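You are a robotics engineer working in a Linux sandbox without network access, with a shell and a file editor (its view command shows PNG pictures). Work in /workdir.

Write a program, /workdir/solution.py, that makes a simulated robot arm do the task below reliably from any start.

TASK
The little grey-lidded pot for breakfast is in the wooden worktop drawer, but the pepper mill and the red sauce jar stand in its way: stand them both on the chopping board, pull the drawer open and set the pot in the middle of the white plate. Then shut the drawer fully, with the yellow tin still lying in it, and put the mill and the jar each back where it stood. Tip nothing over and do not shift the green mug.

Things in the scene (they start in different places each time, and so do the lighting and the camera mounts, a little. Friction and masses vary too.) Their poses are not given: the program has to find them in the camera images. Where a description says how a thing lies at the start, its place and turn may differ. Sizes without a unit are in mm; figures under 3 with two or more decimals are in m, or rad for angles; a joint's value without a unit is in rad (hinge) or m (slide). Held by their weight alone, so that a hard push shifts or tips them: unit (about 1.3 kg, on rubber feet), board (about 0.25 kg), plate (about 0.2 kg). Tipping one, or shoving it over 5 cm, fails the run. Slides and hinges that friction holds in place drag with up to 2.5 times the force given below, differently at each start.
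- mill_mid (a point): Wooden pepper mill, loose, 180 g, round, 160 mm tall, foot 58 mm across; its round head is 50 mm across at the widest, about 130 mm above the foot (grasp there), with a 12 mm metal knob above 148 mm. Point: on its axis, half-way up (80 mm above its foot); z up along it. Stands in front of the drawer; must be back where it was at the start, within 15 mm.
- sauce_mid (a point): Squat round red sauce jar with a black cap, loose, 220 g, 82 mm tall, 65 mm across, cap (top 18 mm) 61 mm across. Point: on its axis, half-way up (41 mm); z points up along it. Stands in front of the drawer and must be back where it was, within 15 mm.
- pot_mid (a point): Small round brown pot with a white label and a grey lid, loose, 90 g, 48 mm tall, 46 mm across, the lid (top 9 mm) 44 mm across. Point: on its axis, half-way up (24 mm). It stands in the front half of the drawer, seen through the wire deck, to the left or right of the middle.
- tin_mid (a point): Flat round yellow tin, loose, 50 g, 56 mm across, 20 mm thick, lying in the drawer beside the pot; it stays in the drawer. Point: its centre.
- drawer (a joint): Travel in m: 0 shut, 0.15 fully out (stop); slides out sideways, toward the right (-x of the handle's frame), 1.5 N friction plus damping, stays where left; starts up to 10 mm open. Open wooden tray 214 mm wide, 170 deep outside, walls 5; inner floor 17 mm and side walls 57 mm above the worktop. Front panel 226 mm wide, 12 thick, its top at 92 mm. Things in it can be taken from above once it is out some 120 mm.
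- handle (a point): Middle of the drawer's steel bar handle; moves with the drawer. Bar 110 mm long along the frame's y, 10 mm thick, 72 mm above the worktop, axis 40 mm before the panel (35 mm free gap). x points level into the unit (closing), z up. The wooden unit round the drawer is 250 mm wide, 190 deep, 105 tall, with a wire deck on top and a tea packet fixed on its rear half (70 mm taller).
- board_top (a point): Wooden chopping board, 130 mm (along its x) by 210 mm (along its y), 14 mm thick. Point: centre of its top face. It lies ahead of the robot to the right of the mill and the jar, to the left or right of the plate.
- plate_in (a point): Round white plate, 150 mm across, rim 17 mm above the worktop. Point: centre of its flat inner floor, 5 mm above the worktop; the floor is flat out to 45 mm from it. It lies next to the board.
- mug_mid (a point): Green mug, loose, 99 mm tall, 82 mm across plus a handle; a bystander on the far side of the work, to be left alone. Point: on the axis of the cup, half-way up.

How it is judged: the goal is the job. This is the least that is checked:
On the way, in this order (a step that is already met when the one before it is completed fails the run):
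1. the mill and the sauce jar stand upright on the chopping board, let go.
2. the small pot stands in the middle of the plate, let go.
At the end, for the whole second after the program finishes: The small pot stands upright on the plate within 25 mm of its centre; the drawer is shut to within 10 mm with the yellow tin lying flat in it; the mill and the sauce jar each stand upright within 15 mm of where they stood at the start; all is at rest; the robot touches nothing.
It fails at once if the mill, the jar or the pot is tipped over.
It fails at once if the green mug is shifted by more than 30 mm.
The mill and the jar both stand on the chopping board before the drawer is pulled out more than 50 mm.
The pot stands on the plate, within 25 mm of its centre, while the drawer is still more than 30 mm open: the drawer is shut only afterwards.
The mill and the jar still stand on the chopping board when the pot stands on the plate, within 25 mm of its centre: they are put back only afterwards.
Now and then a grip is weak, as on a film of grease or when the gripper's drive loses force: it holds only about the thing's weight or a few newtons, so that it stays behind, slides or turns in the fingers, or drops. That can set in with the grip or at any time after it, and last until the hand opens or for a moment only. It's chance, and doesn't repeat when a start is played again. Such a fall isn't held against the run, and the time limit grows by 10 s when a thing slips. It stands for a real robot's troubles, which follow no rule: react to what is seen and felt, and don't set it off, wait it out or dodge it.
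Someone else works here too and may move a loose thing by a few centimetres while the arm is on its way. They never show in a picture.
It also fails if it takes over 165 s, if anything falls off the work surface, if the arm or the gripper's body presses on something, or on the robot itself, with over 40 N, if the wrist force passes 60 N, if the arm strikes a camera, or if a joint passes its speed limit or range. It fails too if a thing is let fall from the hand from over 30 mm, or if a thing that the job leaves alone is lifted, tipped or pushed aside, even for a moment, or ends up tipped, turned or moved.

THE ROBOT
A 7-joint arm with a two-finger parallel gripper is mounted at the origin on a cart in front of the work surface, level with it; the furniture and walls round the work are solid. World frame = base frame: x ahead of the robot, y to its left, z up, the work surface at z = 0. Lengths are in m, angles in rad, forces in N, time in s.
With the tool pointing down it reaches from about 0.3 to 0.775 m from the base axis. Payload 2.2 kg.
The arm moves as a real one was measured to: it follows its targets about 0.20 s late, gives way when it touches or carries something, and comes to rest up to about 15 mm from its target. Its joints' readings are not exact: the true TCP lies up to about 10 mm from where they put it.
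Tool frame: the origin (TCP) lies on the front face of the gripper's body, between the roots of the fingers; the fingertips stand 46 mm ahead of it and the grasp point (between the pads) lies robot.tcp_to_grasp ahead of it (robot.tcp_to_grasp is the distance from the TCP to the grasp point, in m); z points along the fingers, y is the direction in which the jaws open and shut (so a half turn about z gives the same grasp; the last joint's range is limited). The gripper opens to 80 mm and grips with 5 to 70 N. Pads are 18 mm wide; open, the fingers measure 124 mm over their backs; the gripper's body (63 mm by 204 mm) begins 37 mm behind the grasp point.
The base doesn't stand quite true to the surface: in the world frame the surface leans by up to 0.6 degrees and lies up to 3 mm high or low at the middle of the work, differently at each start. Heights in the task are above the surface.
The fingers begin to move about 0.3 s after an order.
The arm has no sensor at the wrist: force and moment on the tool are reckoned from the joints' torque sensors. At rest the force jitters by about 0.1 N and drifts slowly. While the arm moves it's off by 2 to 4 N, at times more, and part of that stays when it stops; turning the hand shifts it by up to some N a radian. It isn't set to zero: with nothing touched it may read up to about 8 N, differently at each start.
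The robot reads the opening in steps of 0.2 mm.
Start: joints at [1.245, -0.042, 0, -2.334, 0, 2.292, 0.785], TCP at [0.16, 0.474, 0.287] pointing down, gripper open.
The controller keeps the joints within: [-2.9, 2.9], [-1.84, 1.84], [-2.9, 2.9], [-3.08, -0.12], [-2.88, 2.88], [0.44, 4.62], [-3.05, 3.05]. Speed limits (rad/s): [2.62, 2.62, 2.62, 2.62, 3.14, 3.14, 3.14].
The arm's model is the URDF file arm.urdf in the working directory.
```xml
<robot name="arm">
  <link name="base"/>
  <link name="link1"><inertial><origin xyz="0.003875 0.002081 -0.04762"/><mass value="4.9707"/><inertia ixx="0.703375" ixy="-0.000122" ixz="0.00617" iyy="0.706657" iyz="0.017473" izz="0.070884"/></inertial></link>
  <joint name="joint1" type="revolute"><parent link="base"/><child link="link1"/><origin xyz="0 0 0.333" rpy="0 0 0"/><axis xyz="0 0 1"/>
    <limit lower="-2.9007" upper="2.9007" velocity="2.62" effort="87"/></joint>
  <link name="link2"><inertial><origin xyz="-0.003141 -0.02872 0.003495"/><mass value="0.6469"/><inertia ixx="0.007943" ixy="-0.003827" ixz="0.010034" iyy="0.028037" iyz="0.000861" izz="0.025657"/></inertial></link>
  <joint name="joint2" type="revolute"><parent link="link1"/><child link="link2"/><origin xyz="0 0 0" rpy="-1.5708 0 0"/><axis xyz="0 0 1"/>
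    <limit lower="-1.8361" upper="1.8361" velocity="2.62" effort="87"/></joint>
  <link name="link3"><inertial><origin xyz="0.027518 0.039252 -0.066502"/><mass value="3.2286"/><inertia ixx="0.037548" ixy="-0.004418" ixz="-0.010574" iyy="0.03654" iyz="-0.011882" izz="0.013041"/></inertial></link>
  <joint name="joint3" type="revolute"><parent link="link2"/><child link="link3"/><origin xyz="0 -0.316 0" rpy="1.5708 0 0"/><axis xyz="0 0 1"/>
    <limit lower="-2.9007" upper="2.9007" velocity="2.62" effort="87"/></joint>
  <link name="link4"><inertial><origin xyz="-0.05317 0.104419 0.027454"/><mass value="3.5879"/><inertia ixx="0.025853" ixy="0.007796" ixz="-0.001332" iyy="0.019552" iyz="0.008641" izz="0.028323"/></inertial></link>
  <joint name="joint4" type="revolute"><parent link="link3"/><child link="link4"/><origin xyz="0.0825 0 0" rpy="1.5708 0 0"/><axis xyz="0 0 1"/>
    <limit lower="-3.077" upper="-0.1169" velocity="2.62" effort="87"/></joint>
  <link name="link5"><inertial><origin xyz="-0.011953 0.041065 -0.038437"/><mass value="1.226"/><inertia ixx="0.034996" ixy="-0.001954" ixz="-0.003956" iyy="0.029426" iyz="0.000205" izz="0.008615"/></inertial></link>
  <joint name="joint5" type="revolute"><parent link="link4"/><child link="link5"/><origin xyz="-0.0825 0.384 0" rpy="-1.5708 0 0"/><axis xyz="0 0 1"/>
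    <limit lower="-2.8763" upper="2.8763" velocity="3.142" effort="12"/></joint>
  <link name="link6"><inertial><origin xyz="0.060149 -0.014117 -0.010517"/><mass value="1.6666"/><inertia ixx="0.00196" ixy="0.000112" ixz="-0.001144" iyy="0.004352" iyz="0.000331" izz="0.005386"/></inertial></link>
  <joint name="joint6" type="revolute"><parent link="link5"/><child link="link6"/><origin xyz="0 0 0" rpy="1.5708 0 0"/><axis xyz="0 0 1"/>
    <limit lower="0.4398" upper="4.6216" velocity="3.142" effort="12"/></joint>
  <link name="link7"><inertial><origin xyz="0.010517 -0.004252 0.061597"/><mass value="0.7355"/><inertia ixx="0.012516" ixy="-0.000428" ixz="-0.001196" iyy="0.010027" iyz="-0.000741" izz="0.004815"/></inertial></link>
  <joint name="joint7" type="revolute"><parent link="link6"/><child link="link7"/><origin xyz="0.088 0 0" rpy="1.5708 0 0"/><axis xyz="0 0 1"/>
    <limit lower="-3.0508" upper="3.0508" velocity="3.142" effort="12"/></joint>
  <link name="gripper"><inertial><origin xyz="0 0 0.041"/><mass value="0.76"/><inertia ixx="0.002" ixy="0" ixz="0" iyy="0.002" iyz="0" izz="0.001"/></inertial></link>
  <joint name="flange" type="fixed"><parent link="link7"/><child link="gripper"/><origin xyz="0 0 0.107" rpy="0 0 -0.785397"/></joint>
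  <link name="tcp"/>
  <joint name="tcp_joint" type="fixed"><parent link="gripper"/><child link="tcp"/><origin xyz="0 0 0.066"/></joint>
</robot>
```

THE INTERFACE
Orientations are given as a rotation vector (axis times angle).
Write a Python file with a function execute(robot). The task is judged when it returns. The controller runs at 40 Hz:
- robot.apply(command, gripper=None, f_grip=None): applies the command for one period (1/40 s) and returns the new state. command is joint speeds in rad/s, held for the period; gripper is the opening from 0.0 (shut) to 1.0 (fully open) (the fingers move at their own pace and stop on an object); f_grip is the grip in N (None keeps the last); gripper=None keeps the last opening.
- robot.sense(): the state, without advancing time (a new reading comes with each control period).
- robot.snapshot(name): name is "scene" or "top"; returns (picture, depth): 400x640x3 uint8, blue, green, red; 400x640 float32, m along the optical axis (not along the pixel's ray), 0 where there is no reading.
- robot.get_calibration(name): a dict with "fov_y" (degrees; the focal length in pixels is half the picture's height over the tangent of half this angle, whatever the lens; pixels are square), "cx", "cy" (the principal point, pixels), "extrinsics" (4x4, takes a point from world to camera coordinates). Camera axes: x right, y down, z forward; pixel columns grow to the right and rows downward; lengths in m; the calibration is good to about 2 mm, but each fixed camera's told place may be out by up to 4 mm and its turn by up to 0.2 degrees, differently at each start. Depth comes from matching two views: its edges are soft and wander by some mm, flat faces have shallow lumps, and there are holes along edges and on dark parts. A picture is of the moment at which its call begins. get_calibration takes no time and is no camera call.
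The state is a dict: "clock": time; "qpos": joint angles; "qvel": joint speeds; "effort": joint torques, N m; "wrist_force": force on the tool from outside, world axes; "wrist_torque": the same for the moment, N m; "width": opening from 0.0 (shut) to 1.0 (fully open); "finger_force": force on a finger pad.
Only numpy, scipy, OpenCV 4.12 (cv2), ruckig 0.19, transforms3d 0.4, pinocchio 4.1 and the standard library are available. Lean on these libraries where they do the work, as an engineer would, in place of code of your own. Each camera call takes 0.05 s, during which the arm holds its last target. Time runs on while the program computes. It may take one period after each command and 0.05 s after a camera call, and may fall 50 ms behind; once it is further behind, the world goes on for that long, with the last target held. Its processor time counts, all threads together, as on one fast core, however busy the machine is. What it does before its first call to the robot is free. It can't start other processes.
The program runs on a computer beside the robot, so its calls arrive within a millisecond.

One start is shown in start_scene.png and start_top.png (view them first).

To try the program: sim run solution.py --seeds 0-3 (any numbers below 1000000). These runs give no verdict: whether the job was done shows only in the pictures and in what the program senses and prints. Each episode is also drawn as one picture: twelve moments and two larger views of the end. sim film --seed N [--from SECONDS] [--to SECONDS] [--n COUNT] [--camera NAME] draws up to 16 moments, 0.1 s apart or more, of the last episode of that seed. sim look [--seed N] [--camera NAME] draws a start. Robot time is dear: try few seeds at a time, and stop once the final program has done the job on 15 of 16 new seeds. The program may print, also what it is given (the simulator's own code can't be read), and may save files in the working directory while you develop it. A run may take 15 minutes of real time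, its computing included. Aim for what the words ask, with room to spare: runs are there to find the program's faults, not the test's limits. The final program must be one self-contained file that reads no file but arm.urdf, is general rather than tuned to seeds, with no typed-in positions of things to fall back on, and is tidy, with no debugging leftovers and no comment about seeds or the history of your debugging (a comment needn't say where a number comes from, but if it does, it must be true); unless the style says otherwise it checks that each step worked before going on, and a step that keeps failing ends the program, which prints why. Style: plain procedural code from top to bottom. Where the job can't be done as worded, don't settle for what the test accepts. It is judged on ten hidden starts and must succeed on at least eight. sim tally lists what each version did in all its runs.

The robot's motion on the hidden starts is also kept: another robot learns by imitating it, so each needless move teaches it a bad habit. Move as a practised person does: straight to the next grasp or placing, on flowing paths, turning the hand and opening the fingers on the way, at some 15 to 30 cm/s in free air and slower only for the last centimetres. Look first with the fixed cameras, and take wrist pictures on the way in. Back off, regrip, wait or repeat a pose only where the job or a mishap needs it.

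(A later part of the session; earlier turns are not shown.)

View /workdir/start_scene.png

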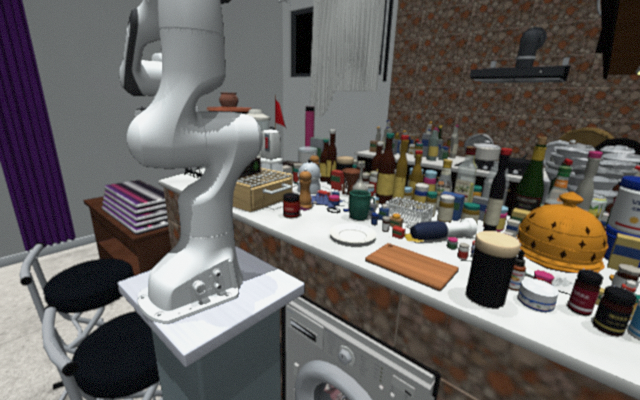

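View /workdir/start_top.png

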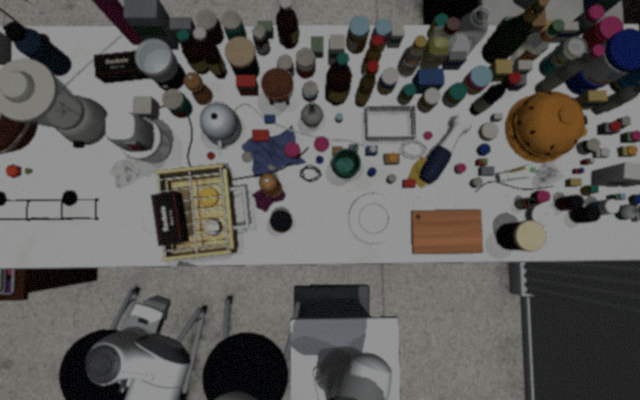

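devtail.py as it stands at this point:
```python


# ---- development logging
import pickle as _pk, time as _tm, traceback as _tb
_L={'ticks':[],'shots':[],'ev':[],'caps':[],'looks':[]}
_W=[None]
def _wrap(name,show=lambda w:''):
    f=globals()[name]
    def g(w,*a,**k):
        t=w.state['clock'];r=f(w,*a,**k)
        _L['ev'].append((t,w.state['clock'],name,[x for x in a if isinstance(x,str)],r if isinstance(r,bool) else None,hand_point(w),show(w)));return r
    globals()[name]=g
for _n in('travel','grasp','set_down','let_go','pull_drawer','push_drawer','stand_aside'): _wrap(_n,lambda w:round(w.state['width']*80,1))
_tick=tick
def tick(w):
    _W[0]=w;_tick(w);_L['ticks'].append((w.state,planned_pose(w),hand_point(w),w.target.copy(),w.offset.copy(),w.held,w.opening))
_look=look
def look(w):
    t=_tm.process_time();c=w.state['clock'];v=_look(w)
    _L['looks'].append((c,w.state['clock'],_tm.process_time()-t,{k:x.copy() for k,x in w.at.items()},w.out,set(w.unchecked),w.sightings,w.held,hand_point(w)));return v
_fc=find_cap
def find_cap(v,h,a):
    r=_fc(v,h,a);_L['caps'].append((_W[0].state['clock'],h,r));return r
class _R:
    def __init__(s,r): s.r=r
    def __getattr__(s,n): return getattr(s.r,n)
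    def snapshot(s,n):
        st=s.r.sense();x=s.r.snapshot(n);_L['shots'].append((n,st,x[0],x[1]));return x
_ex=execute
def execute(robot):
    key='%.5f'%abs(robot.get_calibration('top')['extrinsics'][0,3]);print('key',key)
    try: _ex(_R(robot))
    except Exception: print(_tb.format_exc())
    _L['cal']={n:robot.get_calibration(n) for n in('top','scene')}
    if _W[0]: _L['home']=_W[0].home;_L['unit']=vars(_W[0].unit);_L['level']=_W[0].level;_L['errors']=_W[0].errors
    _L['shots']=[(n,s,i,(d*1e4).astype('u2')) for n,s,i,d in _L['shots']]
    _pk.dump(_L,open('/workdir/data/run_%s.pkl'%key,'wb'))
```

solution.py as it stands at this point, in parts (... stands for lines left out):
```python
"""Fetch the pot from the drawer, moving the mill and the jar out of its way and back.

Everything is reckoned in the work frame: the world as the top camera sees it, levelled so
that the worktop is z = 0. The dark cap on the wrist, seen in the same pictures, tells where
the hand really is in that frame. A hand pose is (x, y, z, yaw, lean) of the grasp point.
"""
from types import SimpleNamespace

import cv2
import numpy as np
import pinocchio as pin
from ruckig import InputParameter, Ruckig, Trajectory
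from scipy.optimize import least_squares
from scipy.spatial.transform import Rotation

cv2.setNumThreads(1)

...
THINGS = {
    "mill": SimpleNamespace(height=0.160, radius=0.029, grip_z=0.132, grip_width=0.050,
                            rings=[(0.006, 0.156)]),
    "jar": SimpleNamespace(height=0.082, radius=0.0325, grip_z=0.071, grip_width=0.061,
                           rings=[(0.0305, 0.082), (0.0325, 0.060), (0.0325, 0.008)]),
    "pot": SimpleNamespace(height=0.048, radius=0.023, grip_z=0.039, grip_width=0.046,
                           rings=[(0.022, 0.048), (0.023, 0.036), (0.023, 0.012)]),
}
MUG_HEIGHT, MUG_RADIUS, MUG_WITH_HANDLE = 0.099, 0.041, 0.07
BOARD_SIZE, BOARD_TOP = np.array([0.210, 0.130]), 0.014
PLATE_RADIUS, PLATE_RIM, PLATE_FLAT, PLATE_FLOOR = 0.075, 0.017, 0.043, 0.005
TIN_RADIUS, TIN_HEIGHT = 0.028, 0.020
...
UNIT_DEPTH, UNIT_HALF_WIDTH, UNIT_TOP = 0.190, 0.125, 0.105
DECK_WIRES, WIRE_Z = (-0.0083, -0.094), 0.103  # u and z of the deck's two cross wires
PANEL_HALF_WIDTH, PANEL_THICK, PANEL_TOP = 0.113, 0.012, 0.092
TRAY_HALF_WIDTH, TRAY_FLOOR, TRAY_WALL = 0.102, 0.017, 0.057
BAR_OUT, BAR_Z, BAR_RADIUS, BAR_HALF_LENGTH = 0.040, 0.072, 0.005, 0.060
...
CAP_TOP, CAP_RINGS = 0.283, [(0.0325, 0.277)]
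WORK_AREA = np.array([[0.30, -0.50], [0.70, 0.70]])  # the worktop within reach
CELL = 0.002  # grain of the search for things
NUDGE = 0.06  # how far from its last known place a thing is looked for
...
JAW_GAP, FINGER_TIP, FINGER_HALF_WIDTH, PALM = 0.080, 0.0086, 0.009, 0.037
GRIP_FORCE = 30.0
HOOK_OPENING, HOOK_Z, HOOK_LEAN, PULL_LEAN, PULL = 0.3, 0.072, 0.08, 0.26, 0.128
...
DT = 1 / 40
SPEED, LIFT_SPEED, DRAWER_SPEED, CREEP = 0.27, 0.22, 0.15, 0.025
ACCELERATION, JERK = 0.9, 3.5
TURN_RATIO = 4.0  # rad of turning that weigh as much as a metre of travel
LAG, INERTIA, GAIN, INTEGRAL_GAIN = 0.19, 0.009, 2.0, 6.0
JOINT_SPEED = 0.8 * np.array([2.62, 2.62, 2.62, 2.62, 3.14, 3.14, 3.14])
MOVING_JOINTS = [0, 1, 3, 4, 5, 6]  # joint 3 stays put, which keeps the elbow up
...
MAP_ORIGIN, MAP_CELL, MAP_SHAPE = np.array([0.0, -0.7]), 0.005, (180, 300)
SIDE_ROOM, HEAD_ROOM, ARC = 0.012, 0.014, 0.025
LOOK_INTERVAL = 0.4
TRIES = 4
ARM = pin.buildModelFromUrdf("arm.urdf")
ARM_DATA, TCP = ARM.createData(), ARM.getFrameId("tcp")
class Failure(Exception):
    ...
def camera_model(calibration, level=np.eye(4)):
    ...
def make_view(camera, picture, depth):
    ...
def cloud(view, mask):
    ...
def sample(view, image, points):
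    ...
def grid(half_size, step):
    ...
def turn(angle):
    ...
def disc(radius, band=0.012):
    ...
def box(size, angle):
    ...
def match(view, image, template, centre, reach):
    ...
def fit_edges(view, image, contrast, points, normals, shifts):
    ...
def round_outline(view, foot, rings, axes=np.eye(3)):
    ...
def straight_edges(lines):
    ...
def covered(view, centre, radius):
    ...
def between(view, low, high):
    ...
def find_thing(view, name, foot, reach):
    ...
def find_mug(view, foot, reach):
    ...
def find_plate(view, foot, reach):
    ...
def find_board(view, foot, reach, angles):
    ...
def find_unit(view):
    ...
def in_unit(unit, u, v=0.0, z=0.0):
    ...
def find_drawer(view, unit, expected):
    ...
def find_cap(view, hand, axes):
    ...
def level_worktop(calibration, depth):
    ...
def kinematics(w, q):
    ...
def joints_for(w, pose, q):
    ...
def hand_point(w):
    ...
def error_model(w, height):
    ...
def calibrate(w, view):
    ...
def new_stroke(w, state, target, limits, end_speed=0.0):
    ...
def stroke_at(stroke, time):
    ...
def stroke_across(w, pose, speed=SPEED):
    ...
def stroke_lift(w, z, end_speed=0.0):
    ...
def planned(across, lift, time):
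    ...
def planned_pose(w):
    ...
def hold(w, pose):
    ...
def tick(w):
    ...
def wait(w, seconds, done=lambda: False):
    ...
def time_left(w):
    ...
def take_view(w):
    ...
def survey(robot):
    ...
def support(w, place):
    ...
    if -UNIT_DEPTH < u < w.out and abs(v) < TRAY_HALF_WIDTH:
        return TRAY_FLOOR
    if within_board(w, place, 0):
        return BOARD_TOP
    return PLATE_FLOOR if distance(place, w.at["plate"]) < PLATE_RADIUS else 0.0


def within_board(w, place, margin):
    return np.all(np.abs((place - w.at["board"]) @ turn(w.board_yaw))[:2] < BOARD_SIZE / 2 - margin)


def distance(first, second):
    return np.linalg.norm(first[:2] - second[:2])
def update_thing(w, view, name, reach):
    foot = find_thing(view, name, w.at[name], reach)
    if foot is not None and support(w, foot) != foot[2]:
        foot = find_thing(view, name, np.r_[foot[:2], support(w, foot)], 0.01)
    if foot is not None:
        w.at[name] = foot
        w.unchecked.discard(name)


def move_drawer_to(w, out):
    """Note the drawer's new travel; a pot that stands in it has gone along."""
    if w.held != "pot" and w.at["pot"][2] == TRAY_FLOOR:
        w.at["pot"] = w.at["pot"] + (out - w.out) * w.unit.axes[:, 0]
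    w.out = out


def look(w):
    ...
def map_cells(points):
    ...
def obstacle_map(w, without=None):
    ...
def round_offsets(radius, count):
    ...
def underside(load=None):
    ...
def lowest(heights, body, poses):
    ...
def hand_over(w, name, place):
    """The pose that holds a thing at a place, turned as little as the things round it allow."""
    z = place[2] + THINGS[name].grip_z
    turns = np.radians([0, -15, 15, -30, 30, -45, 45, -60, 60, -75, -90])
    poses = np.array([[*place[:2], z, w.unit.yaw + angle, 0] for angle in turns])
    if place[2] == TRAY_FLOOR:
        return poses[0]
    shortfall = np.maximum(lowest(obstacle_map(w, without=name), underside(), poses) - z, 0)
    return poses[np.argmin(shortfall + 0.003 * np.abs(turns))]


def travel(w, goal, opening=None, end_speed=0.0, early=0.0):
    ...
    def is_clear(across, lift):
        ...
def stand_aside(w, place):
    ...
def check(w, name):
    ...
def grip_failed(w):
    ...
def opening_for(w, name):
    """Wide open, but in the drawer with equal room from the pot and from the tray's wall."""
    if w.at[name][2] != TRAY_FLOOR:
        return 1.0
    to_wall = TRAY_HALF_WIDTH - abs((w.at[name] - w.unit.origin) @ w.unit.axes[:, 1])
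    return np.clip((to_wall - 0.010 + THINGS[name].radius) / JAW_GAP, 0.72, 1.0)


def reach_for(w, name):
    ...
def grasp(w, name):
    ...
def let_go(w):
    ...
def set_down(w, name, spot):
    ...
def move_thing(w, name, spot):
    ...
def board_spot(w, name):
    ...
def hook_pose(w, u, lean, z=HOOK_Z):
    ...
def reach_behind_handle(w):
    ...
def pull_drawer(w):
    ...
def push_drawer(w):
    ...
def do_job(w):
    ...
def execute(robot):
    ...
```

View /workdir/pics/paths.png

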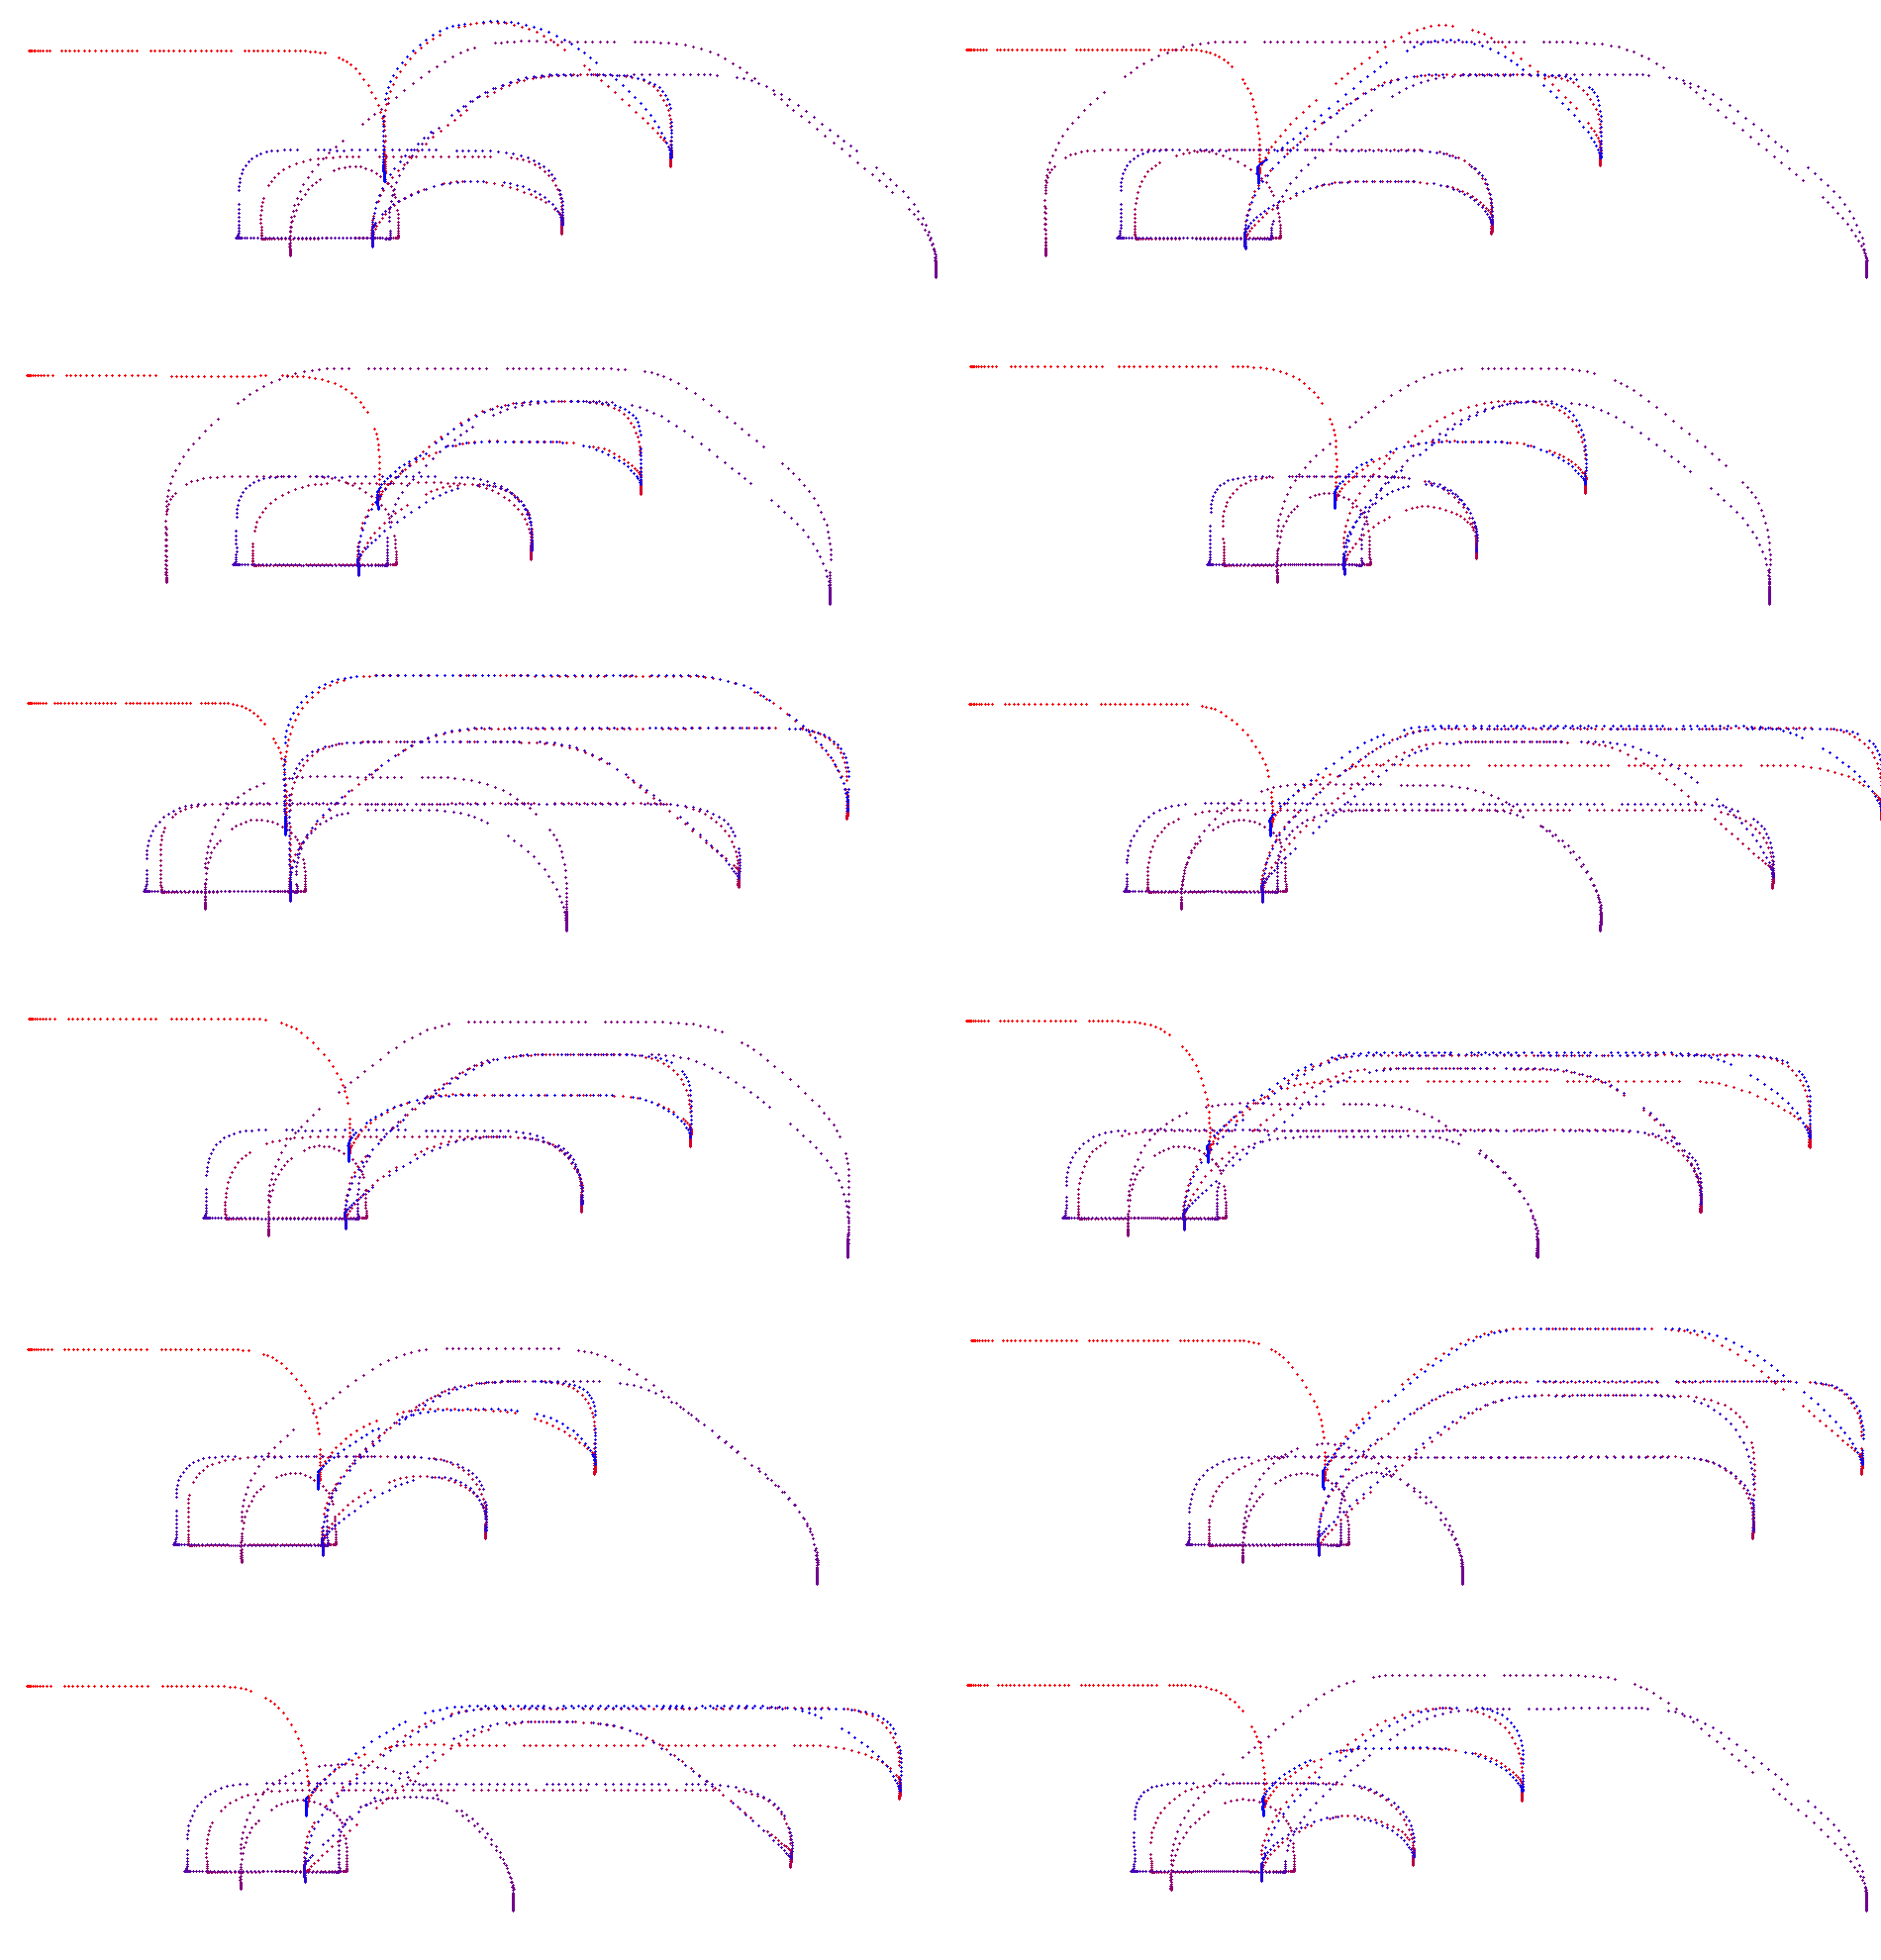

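```bash
cd /workdir; python3 - <<'E'
s=open('part2.py').read()
s=s.replace('w.at["pot"][2] == TRAY_FLOOR','in_tray(w.at["pot"])').replace('place[2] == TRAY_FLOOR','in_tray(place)').replace('w.at[name][2] != TRAY_FLOOR','not in_tray(w.at[name])').replace('support(w, foot) != foot[2]','abs(support(w, foot) - foot[2]) > 0.001')
s=s.replace('def within_board','''def in_tray(foot):
    return abs(foot[2] - TRAY_FLOOR) < 0.001


def within_board''')
open('part2.py','w').write(s)
s=open('part1.py').read()
s=s.replace('''from types import SimpleNamespace
''','''import os
from types import SimpleNamespace

os.environ["OPENBLAS_NUM_THREADS"] = "1"  # idle worker threads would count as processor time
''')
open('part1.py','w').write(s)
E
cat > mk.sh <<'E'
cat part1.py part2.py > solution.py; cat solution.py devtail.py > dev.py
E
cat > rep.py <<'E'
import pickle,sys,numpy as np,cv2
np.set_printoptions(suppress=True,linewidth=220,precision=1)
for key in sys.argv[1:]:
    L=pickle.load(open('data/run_%s.pkl'%key,'rb'));T=L['ticks'];print('==',key,'errors',L['errors']*1e3,'first tick',T[0][0]['clock'])
    for e in sorted(L['ev'],key=lambda e:e[1]): print('  %.2f-%.2f'%e[:2],*e[2:5],e[5]*1e3,e[6])
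    prev=None
    for l in L['looks']:
        ch={k:(v-prev[k])*1e3 for k,v in l[3].items() if prev and np.linalg.norm(v-prev[k])>.0025};prev=l[3]
        print('  look %.2f +%.3f cpu %.3f out %.1f'%(l[0],l[1]-l[0],l[2],l[4]*1e3),l[5] or '',l[6],ch or '',*[(c[2]-c[1])*1e3 for c in L['caps'] if abs(c[0]-l[0])<.01 and c[2] is not None])
    t=np.array([x[0]['clock'] for x in T]);P=np.array([x[2] for x in T]);E=P-np.array([x[1][:3] for x in T]);F=np.array([x[0]['wrist_force'] for x in T])
    cmd=np.diff([x[3] for x in T],axis=0,prepend=T[0][3][None])*40
    ser=[(P*1e3,-400,600),(E*1e3,-10,10),(F-F[0],-15,15),(np.array([[x[0]['width']*80,x[0]['finger_force']] for x in T]),0,85),(np.linalg.norm(np.gradient(P,t,axis=0),axis=1)[:,None],0,.4),(cmd[:,[0,1,3]],-2,2)]
    W=1900;im=np.full((250*len(ser),W,3),255,'u1');sc=W/t[-1]
    for s in range(int(t[-1])): cv2.line(im,(int(s*sc),0),(int(s*sc),9999),(225,)*3);cv2.putText(im,str(s),(int(s*sc),12),0,.4,(0,0,0))
    for i,(a,lo,hi) in enumerate(ser):
        for g in(lo,0,hi/2,lo/2): y=int(250*i+250*(hi-g)/(hi-lo));cv2.line(im,(0,y),(W,y),(170,)*3);cv2.putText(im,str(g),(0,y),0,.4,(0,0,0))
        for k in range(a.shape[1]): cv2.polylines(im,[np.c_[t*sc,250*i+250*(hi-a[:,k])/(hi-lo)].astype('i4')],0,[(0,0,255),(0,150,0),(255,0,0)][k],1,cv2.LINE_AA)
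    cv2.imwrite('pics/r_%s.png'%key,im)
E
sh mk.sh; time sim run dev.py --seeds 0; python3 rep.py 0.10065
```

```text
seed 0: ran (8.22 s, 0.4 s of it while the program computed)
  peaks (forces smoothed over 0.04 s; joint_speed as a share of its limit): {'wrist_N': 29.51, 'joint_speed': 1.01}
  printed:
    key 0.10065
    Stopped: the mill is not to be seen standing upright
seed 0 drawn, picture: /workdir/pics/film_15_0.png
1 run
== 0.10065 errors [-1.2  0.4 -0.9  1.4  0.3 -0.2 -0.   1.4  1.5  3.2 -0.2 -0.7 -0.7] first tick 0.425
  0.40-2.70 travel [] True [419.9 182.2 124.2] 80.0
  2.70-5.33 grasp ['mill'] False [408.7 152.7 118.3] 73.1
  5.38-6.83 travel [] True [383.8 442.  244.7] 80.0
  5.38-6.83 stand_aside [] None [383.8 442.  244.7] 80.0
  look 0.82 +0.050 cpu 0.198 out 7.0  0 
  look 1.30 +0.050 cpu 0.164 out 7.0  1  [3.7 1.6 2.7]
  look 1.77 +0.050 cpu 0.195 out 7.0  2  [0.1 0.7 0.4]
  look 5.33 +0.050 cpu 0.162 out 1.5 {'mill'} 3 {'pot': array([-0.2,  4.3,  0. ])} [-0.4 -2.5  2.8]
  look 5.80 +0.050 cpu 0.176 out 1.5 {'mill'} 4  [-0.3  0.   1.8]
  look 6.28 +0.050 cpu 0.156 out 1.5 {'mill'} 5 {'jar': array([-2.8, -1.6,  0. ])} [-0.4  0.2  0.5]
  look 6.75 +0.050 cpu 0.160 out 1.5 {'mill'} 6 {'jar': array([2.4, 2.4, 0. ])} [ 0.4 -0.  -1.1]
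  look 6.83 +0.050 cpu 0.266 out 2.0 {'mill'} 7  [-0.8  0.2  0.6]

real	1m9.738s
user	0m0.089s
sys	0m0.022s
```

View /workdir/pics/r_0.10065.png

View /workdir/pics/film_15_0.png

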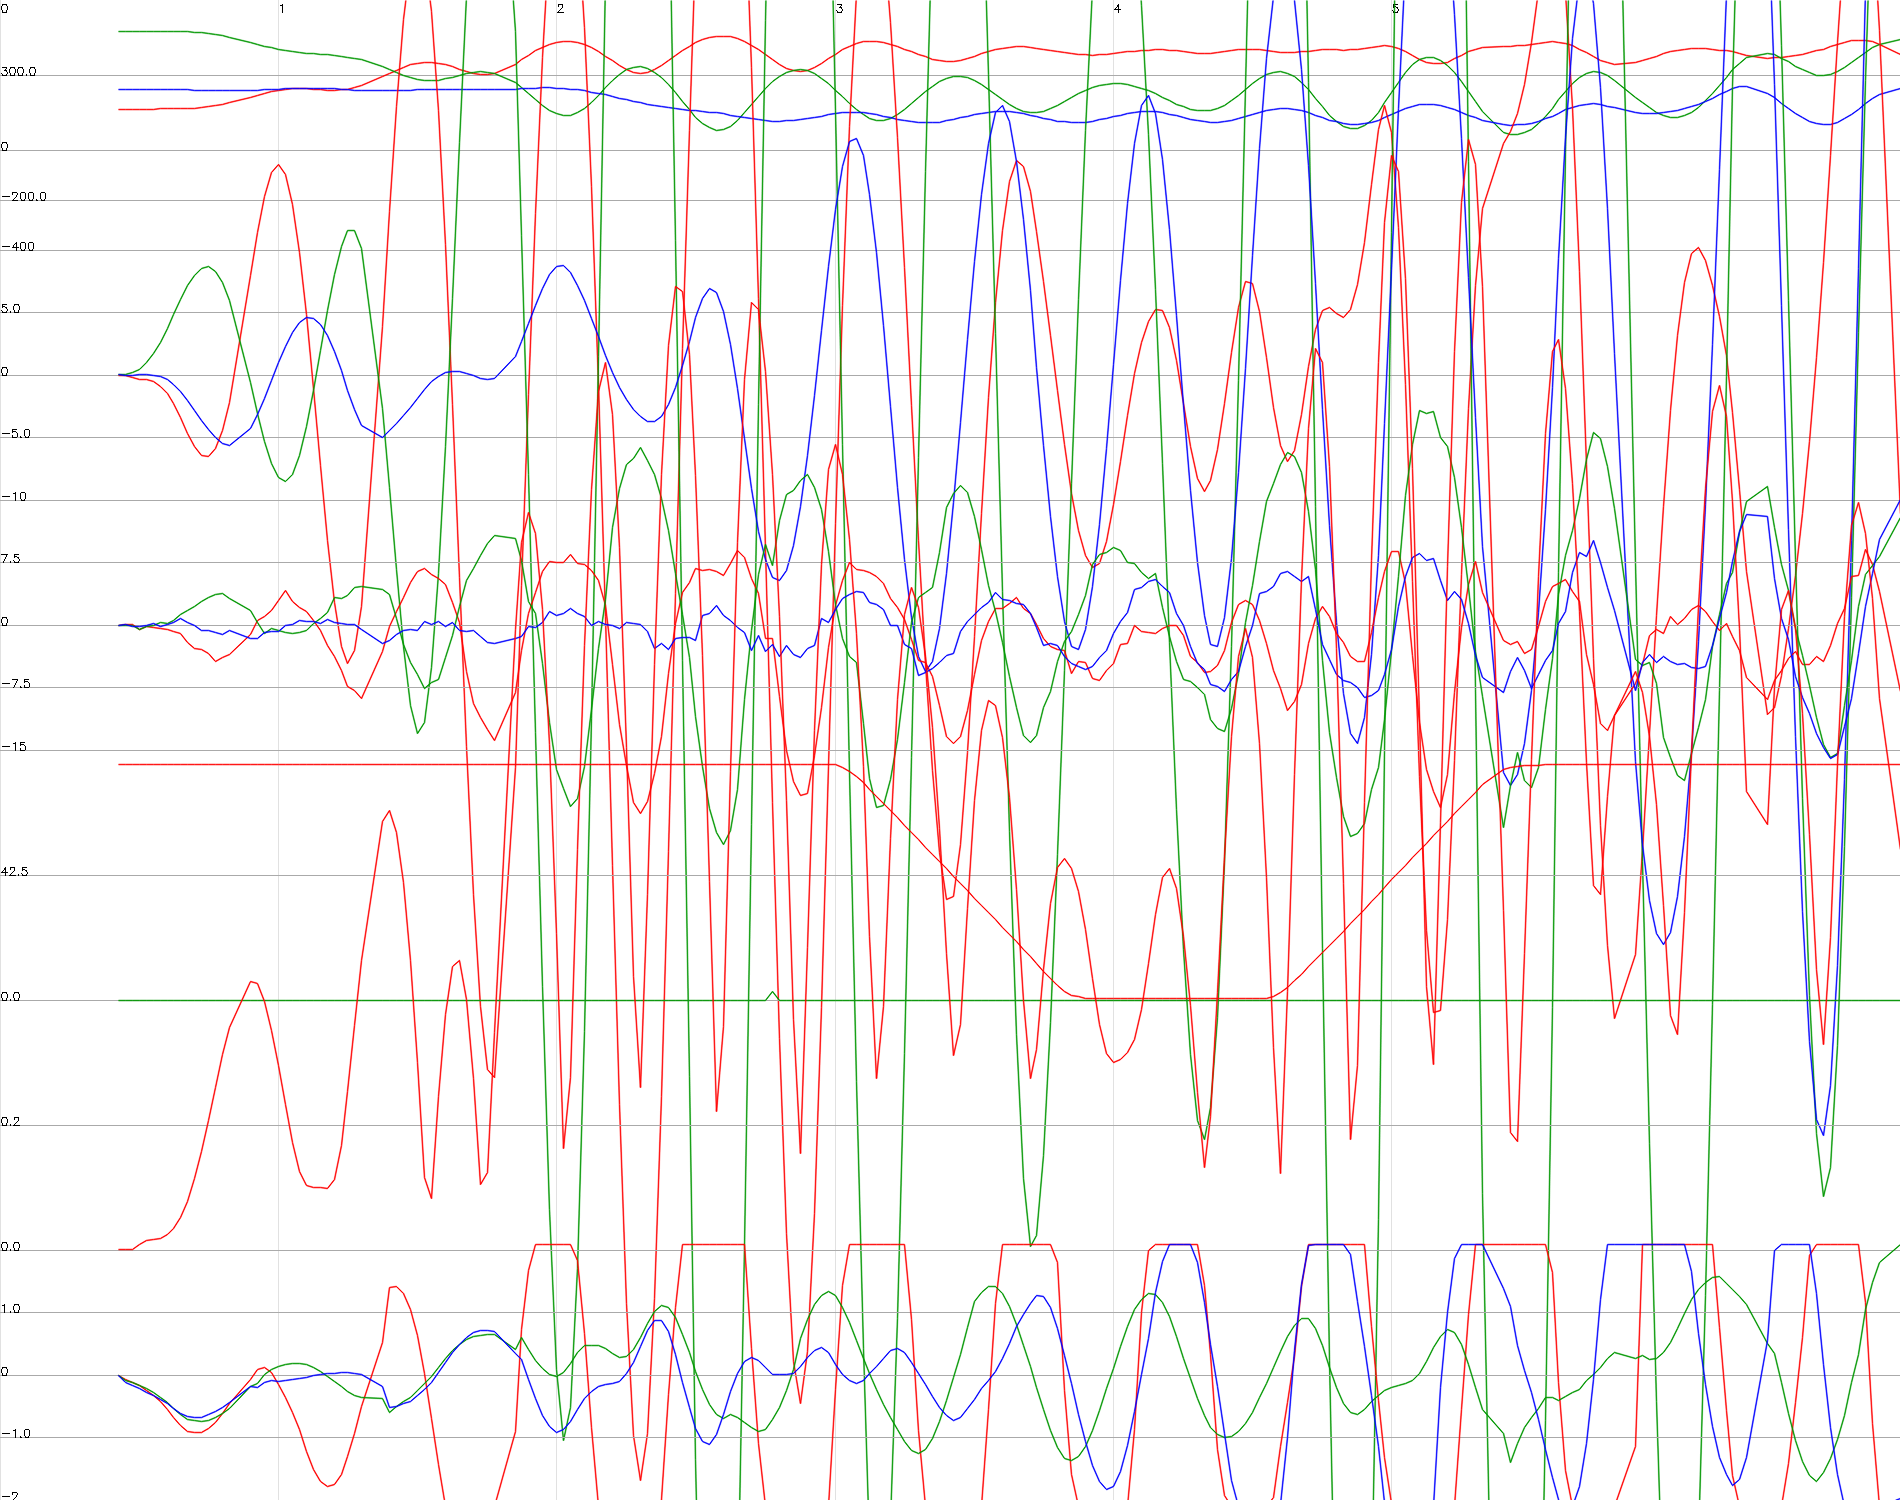

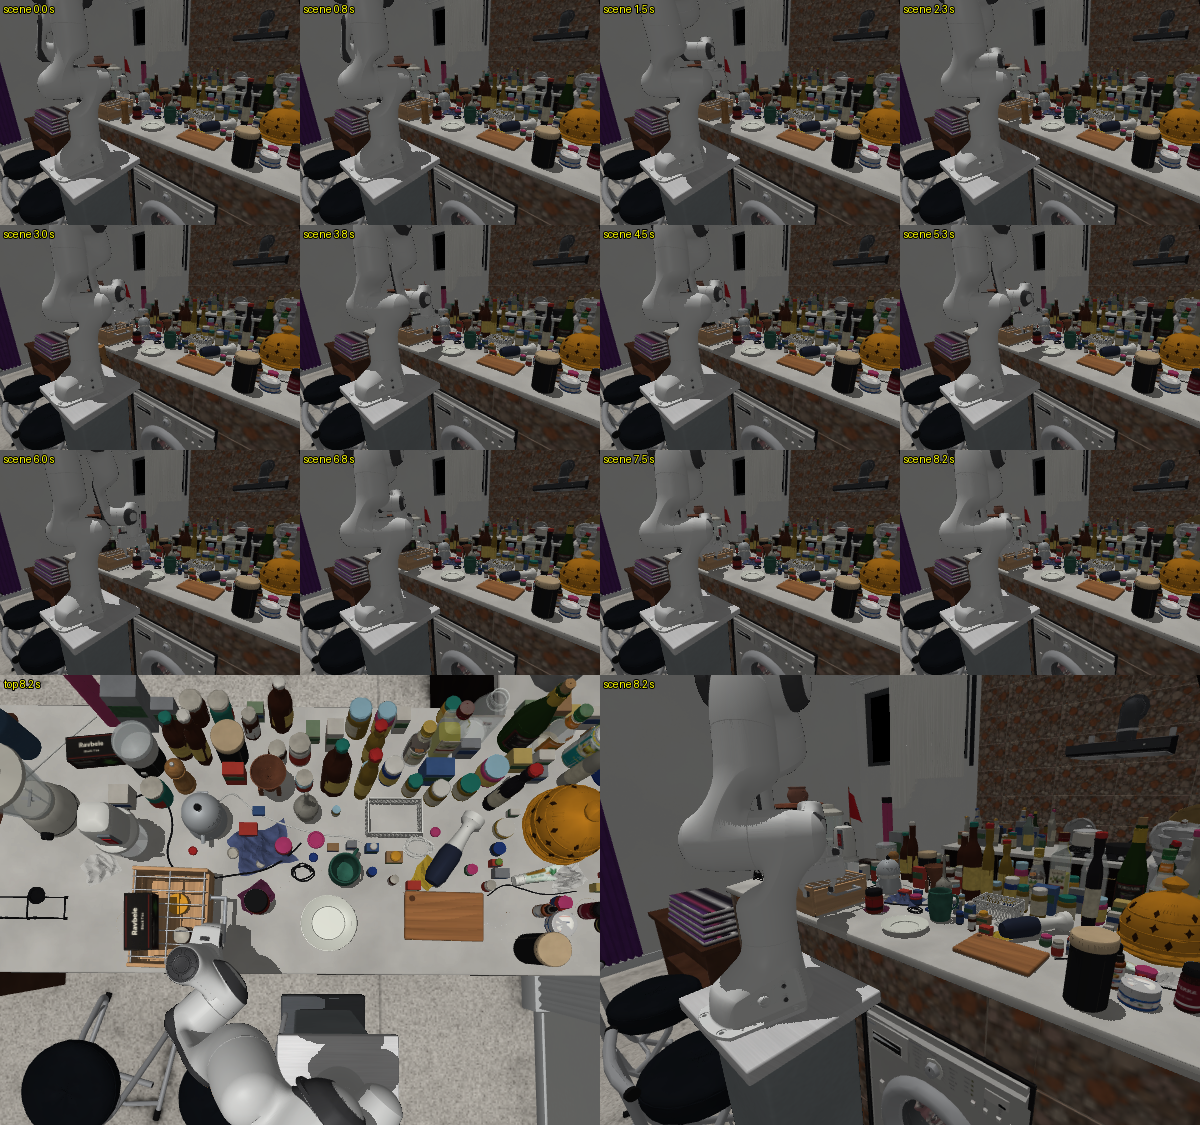

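```bash
cd /workdir; cat > sysid.py <<'E'
import pickle,numpy as np,pinocchio as pin
np.set_printoptions(suppress=True,linewidth=200,precision=2)
M=pin.buildModelFromUrdf('arm.urdf');D=M.createData();M.gravity.linear[:]=0
d=pickle.load(open('data/probe_0.10065.pkl','rb'));A=[(s['clock'],q,s['qpos'],s['qvel']) for q,s in d['log']]
d=pickle.load(open('data/run_0.10065.pkl','rb'));B=[(x[0]['clock'],x[3],x[0]['qpos'],x[0]['qvel']) for x in d['ticks']]
def prep(A):
    t,c,q,v=[np.array(x) for x in zip(*A)]
    tt=np.sort(np.r_[t,t-.02499]);cc=np.array([c[np.searchsorted(t,x+1e-9,'right')-1] if x>=t[0] else c[0] for x in tt])
    return t,tt,cc,q,v
for fr in('gripper','tcp'):
  for dl in np.arange(0,.15,.0125):
    X=[];Y=[]
    for (t,tt,cc,q,v),wt in((prep(A),1),(prep(B[:85]),.5)):
        for i in range(8,len(t)-1):
            if t[i+1]-t[i-1]>.051: continue
            a=(v[i+1]-v[i-1])/.05;e=np.array([np.interp(t[i]-dl,tt,cc[:,k]) for k in range(7)])-q[i]
            J=pin.computeFrameJacobian(M,D,q[i],M.getFrameId(fr),pin.LOCAL_WORLD_ALIGNED);Jl=J[:3].T@J[:3];Jr=J[3:].T@J[3:]
            x=np.c_[Jl@e,Jr@e,-Jl@v[i],-Jr@v[i],np.diag(e),-np.diag(v[i]),-np.diag(np.sign(v[i])),-np.diag(a),np.eye(7)]
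            m=abs(v[i])>.03;X.append(x[m]*wt);Y.append(pin.rnea(M,D,q[i],v[i],a)[m]*wt)
    X=np.vstack(X);Y=np.hstack(Y);p=np.linalg.lstsq(X,Y,rcond=None)[0]
    print(fr,round(dl,3),np.std(X@p-Y).round(3),p[:4],p[4:11],p[11:18],p[18:25],p[25:32],p[32:])
E
OPENBLAS_NUM_THREADS=1 python3 sysid.py
```

```text
gripper 0.0 0.314 [188.68  -0.11   5.69  -0.16] [-26.68  35.74  40.53   8.67  25.55   2.14  -1.55] [ 0.94  8.92  0.53  5.   -2.73  0.17 -0.16] [ 0.07  1.    1.08  0.53  1.41 -0.25 -0.04] [-0.87  0.45  0.06  0.2   0.54  0.01 -0.02] [-0.09  0.64  1.23 -0.17 -0.22 -0.08 -0.01]
gripper 0.012 0.282 [215.26   0.34   9.84  -0.07] [-29.27  38.43  40.67  10.79  29.55   4.38  -1.41] [ 0.31  9.37  1.77  5.27 -1.75  0.42 -0.12] [ 0.07  1.07  0.89  0.6   1.48 -0.17 -0.03] [-0.82  0.46  0.1   0.22  0.53  0.03 -0.02] [-0.11  0.74  1.04 -0.17 -0.22 -0.08 -0.01]
gripper 0.025 0.245 [246.74   1.2   15.09   0.09] [-31.12  39.92  39.39  13.7   34.48   9.53  -0.86] [-0.37  9.59  2.93  5.59 -0.35  1.05 -0.03] [ 0.08  1.12  0.67  0.68  1.56 -0.01 -0.01] [-0.75  0.45  0.13  0.24  0.49  0.07 -0.01] [-0.13  0.83  0.81 -0.18 -0.2  -0.07 -0.01]
gripper 0.038 0.211 [282.74   2.9   19.97   0.36] [-30.41  40.33  38.9   16.2   39.91  17.08   0.49] [-0.62  9.62  3.93  5.75  1.08  1.93  0.18] [0.12 1.15 0.5  0.75 1.63 0.23 0.05] [-0.64  0.4   0.12  0.23  0.43  0.11  0.01] [-0.15  0.92  0.58 -0.19 -0.17 -0.06 -0.01]
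gripper 0.05 0.171 [328.2    6.    26.76   0.82] [-25.06  38.06  33.12  19.09  44.61  25.58   3.23] [-0.63  9.24  4.31  5.79  2.91  2.85  0.54] [0.19 1.13 0.31 0.83 1.66 0.52 0.14] [-0.48  0.33  0.08  0.2   0.31  0.13  0.03] [-0.16  1.    0.29 -0.22 -0.11 -0.05 -0.01]
gripper 0.062 0.139 [388.51  10.5   34.76   1.4 ] [-11.24  33.93  17.96  19.97  45.44  26.06   6.7 ] [0.11 8.67 3.08 5.28 4.23 2.56 0.94] [0.32 1.11 0.19 0.86 1.59 0.62 0.27] [-0.24  0.25 -0.04  0.15  0.17  0.08  0.05] [-0.18  1.1   0.05 -0.28 -0.05 -0.07 -0.01]
gripper 0.075 0.163 [497.21  14.38  51.25   1.79] [-19.53  24.62 -33.86  15.77  38.14  21.46   8.03] [-2.26  7.49 -2.86  3.53  3.86  1.72  1.  ] [ 0.12  1.   -0.02  0.85  1.44  0.57  0.35] [-0.19  0.21 -0.26  0.06  0.06  0.    0.04] [-0.33  1.2  -0.23 -0.41 -0.07 -0.09 -0.01]
gripper 0.088 0.245 [633.75  12.6   67.4    1.43] [-75.09  17.72 -71.97   5.58  30.71  20.9    3.99] [-8.37  6.79 -6.79  1.12  1.76  1.42  0.44] [-0.53  0.91 -0.03  0.81  1.43  0.5   0.25] [-0.53  0.24 -0.35 -0.05  0.11 -0.05  0.  ] [-0.59  1.31 -0.51 -0.56 -0.2  -0.1   0.  ]
gripper 0.1 0.361 [741.83   7.39  76.53   0.75] [-144.39   12.96  -62.86   -4.19   27.61   21.86   -0.21] [-14.02   6.3   -5.05  -0.77  -0.4    1.4   -0.03] [-1.26  0.83  0.37  0.78  1.53  0.39  0.11] [-0.95  0.26 -0.38 -0.19  0.22 -0.08 -0.01] [-0.84  1.36 -0.89 -0.66 -0.31 -0.1   0.01]
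gripper 0.112 0.472 [755.59   2.61  70.61   0.22] [-173.26   12.98   19.73   -8.03   28.73   24.3    -1.34] [-14.15   6.12   3.78  -1.24  -1.65   1.45  -0.12] [-1.62  0.78  0.91  0.75  1.65  0.35  0.02] [-1.18  0.19 -0.48 -0.29  0.3  -0.09 -0.01] [-0.94  1.34 -1.39 -0.65 -0.31 -0.08  0.01]
gripper 0.125 0.597 [500.38  -1.25  40.07  -0.11] [-134.63   17.64  176.76    7.33   29.24   19.14   -0.81] [-7.96  5.02 15.72  1.28 -2.8   1.22 -0.05] [-1.48  0.66  1.92  0.75  1.72  0.22 -0.03] [-1.36 -0.11 -0.98 -0.39  0.36 -0.05  0.  ] [-0.72  0.97 -1.61 -0.33 -0.14 -0.05 -0.  ]
gripper 0.138 0.66 [134.56  -1.8    6.22  -0.12] [-58.35  22.93 301.95  30.    26.51   8.69  -0.49] [-0.54  3.3  20.12  4.41 -3.4   0.85 -0.03] [-0.96  0.53  2.51  0.72  1.68  0.06 -0.03] [-1.43 -0.46 -1.55 -0.44  0.39  0.01  0.01] [-0.34  0.47 -1.51  0.07  0.04 -0.02 -0.  ]
tcp 0.0 0.324 [188.91  -0.29   6.31  -0.2 ] [-26.56  41.43  40.15   6.16  64.04   0.72  -1.68] [ 0.82  9.41  0.32  4.92 -4.04 -0.01 -0.18] [ 0.06  1.07  1.12  0.51  3.49 -0.43 -0.05] [-0.87  0.51  0.04  0.24  1.37 -0.01 -0.03] [-0.09  0.69  1.15 -0.21 -0.1  -0.12 -0.01]
tcp 0.012 0.292 [215.69   0.09  10.35  -0.12] [-29.07  44.8   40.34   8.05  72.21   4.5   -1.6 ] [ 0.23  9.98  1.6   5.14 -2.6   0.42 -0.15] [ 0.07  1.14  0.93  0.58  3.75 -0.32 -0.04] [-0.82  0.52  0.08  0.27  1.36  0.03 -0.02] [-0.11  0.79  0.97 -0.22 -0.12 -0.12 -0.01]
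tcp 0.025 0.255 [247.36   0.86  15.45   0.03] [-30.75  47.    39.24  10.73  81.88  13.82  -1.15] [-0.39 10.32  2.84  5.42 -0.63  1.59 -0.07] [ 0.09  1.19  0.72  0.66  4.04 -0.03 -0.02] [-0.74  0.51  0.11  0.29  1.34  0.1  -0.01] [-0.13  0.89  0.75 -0.22 -0.14 -0.1  -0.  ]
tcp 0.038 0.221 [283.29   2.39  20.22   0.28] [-29.75  48.2   39.14  12.92  91.64  27.99   0.02] [-0.58 10.45  3.92  5.52  0.55  3.31  0.11] [0.13 1.22 0.56 0.74 4.34 0.39 0.03] [-0.63  0.46  0.1   0.28  1.26  0.18  0.  ] [-0.15  0.98  0.52 -0.24 -0.12 -0.07 -0.  ]
tcp 0.05 0.183 [328.22   5.22  26.81   0.7 ] [-23.94  46.72  34.45  15.46 100.49  45.53   2.5 ] [-0.49 10.18  4.45  5.48  1.93  5.34  0.44] [0.2  1.21 0.37 0.81 4.62 0.92 0.12] [-0.47  0.39  0.06  0.26  1.12  0.24  0.02] [-0.16  1.07  0.23 -0.27 -0.1  -0.04 -0.01]
tcp 0.062 0.158 [385.33   9.35  34.3    1.24] [ -9.39  43.53  22.95  16.12 102.14  49.93   5.68] [0.4  9.72 3.64 4.92 2.47 5.37 0.81] [0.33 1.17 0.27 0.85 4.72 1.12 0.23] [-0.23  0.31 -0.03  0.22  0.94  0.18  0.04] [-0.18  1.17 -0.02 -0.34 -0.07 -0.04 -0.01]
tcp 0.075 0.19 [485.14  12.44  49.47   1.54] [-18.14  35.67 -19.47  11.66  91.91  45.87   6.64] [-1.86  8.72 -1.19  3.06  0.36  4.38  0.83] [0.1  1.05 0.1  0.84 4.74 1.07 0.29] [-0.21  0.25 -0.24  0.14  0.83  0.05  0.03] [-0.33  1.25 -0.32 -0.47 -0.16 -0.05 -0.01]
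tcp 0.088 0.273 [604.26   9.34  63.3    1.05] [-74.04  31.32 -43.99   1.64  82.25  45.87   2.44] [-7.77  8.25 -3.67  0.69 -3.03  3.84  0.28] [-0.57  0.95  0.15  0.81  4.85  0.99  0.18] [-0.58  0.27 -0.32  0.03  0.9  -0.04  0.  ] [-0.58  1.35 -0.62 -0.6  -0.34 -0.04  0.  ]
tcp 0.1 0.384 [686.15   3.04  69.34   0.3 ] [-138.2    29.24  -22.18   -7.18   80.4    45.44   -1.01] [-12.75   7.91  -0.74  -0.98  -5.12   3.43  -0.09] [-1.25  0.86  0.58  0.78  4.92  0.83  0.03] [-1.01  0.27 -0.38 -0.1   0.92 -0.1  -0.01] [-0.8   1.38 -0.99 -0.67 -0.42 -0.03  0.01]
tcp 0.112 0.487 [674.19  -1.82  61.37  -0.19] [-159.7    29.95   64.12   -8.8    78.6    47.04   -1.27] [-12.31   7.55   7.9   -1.05  -5.57   3.1   -0.09] [-1.53  0.81  1.11  0.76  4.61  0.78 -0.05] [-1.22  0.17 -0.52 -0.21  0.82 -0.12  0.  ] [-0.86  1.32 -1.44 -0.62 -0.36 -0.02 -0.  ]
tcp 0.125 0.599 [445.53  -4.04  34.3   -0.34] [-123.85   29.65  198.71    6.9    65.55   34.91   -0.38] [-6.74  5.94 17.53  1.47 -4.66  2.14  0.  ] [-1.4   0.7   2.    0.75  3.57  0.52 -0.07] [-1.37 -0.12 -1.02 -0.33  0.58 -0.09  0.01] [-0.66  0.97 -1.6  -0.32 -0.12 -0.01 -0.01]
tcp 0.138 0.658 [147.74  -2.92   6.8   -0.2 ] [-62.13  27.27 297.95  27.7   45.16  17.06  -0.22] [-0.7   3.73 20.02  4.26 -3.4   1.2   0.  ] [-0.98  0.57  2.49  0.72  2.4   0.22 -0.05] [-1.43 -0.44 -1.55 -0.42  0.42 -0.01  0.01] [-0.35  0.52 -1.51  0.05  0.07 -0.01 -0.  ]
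```

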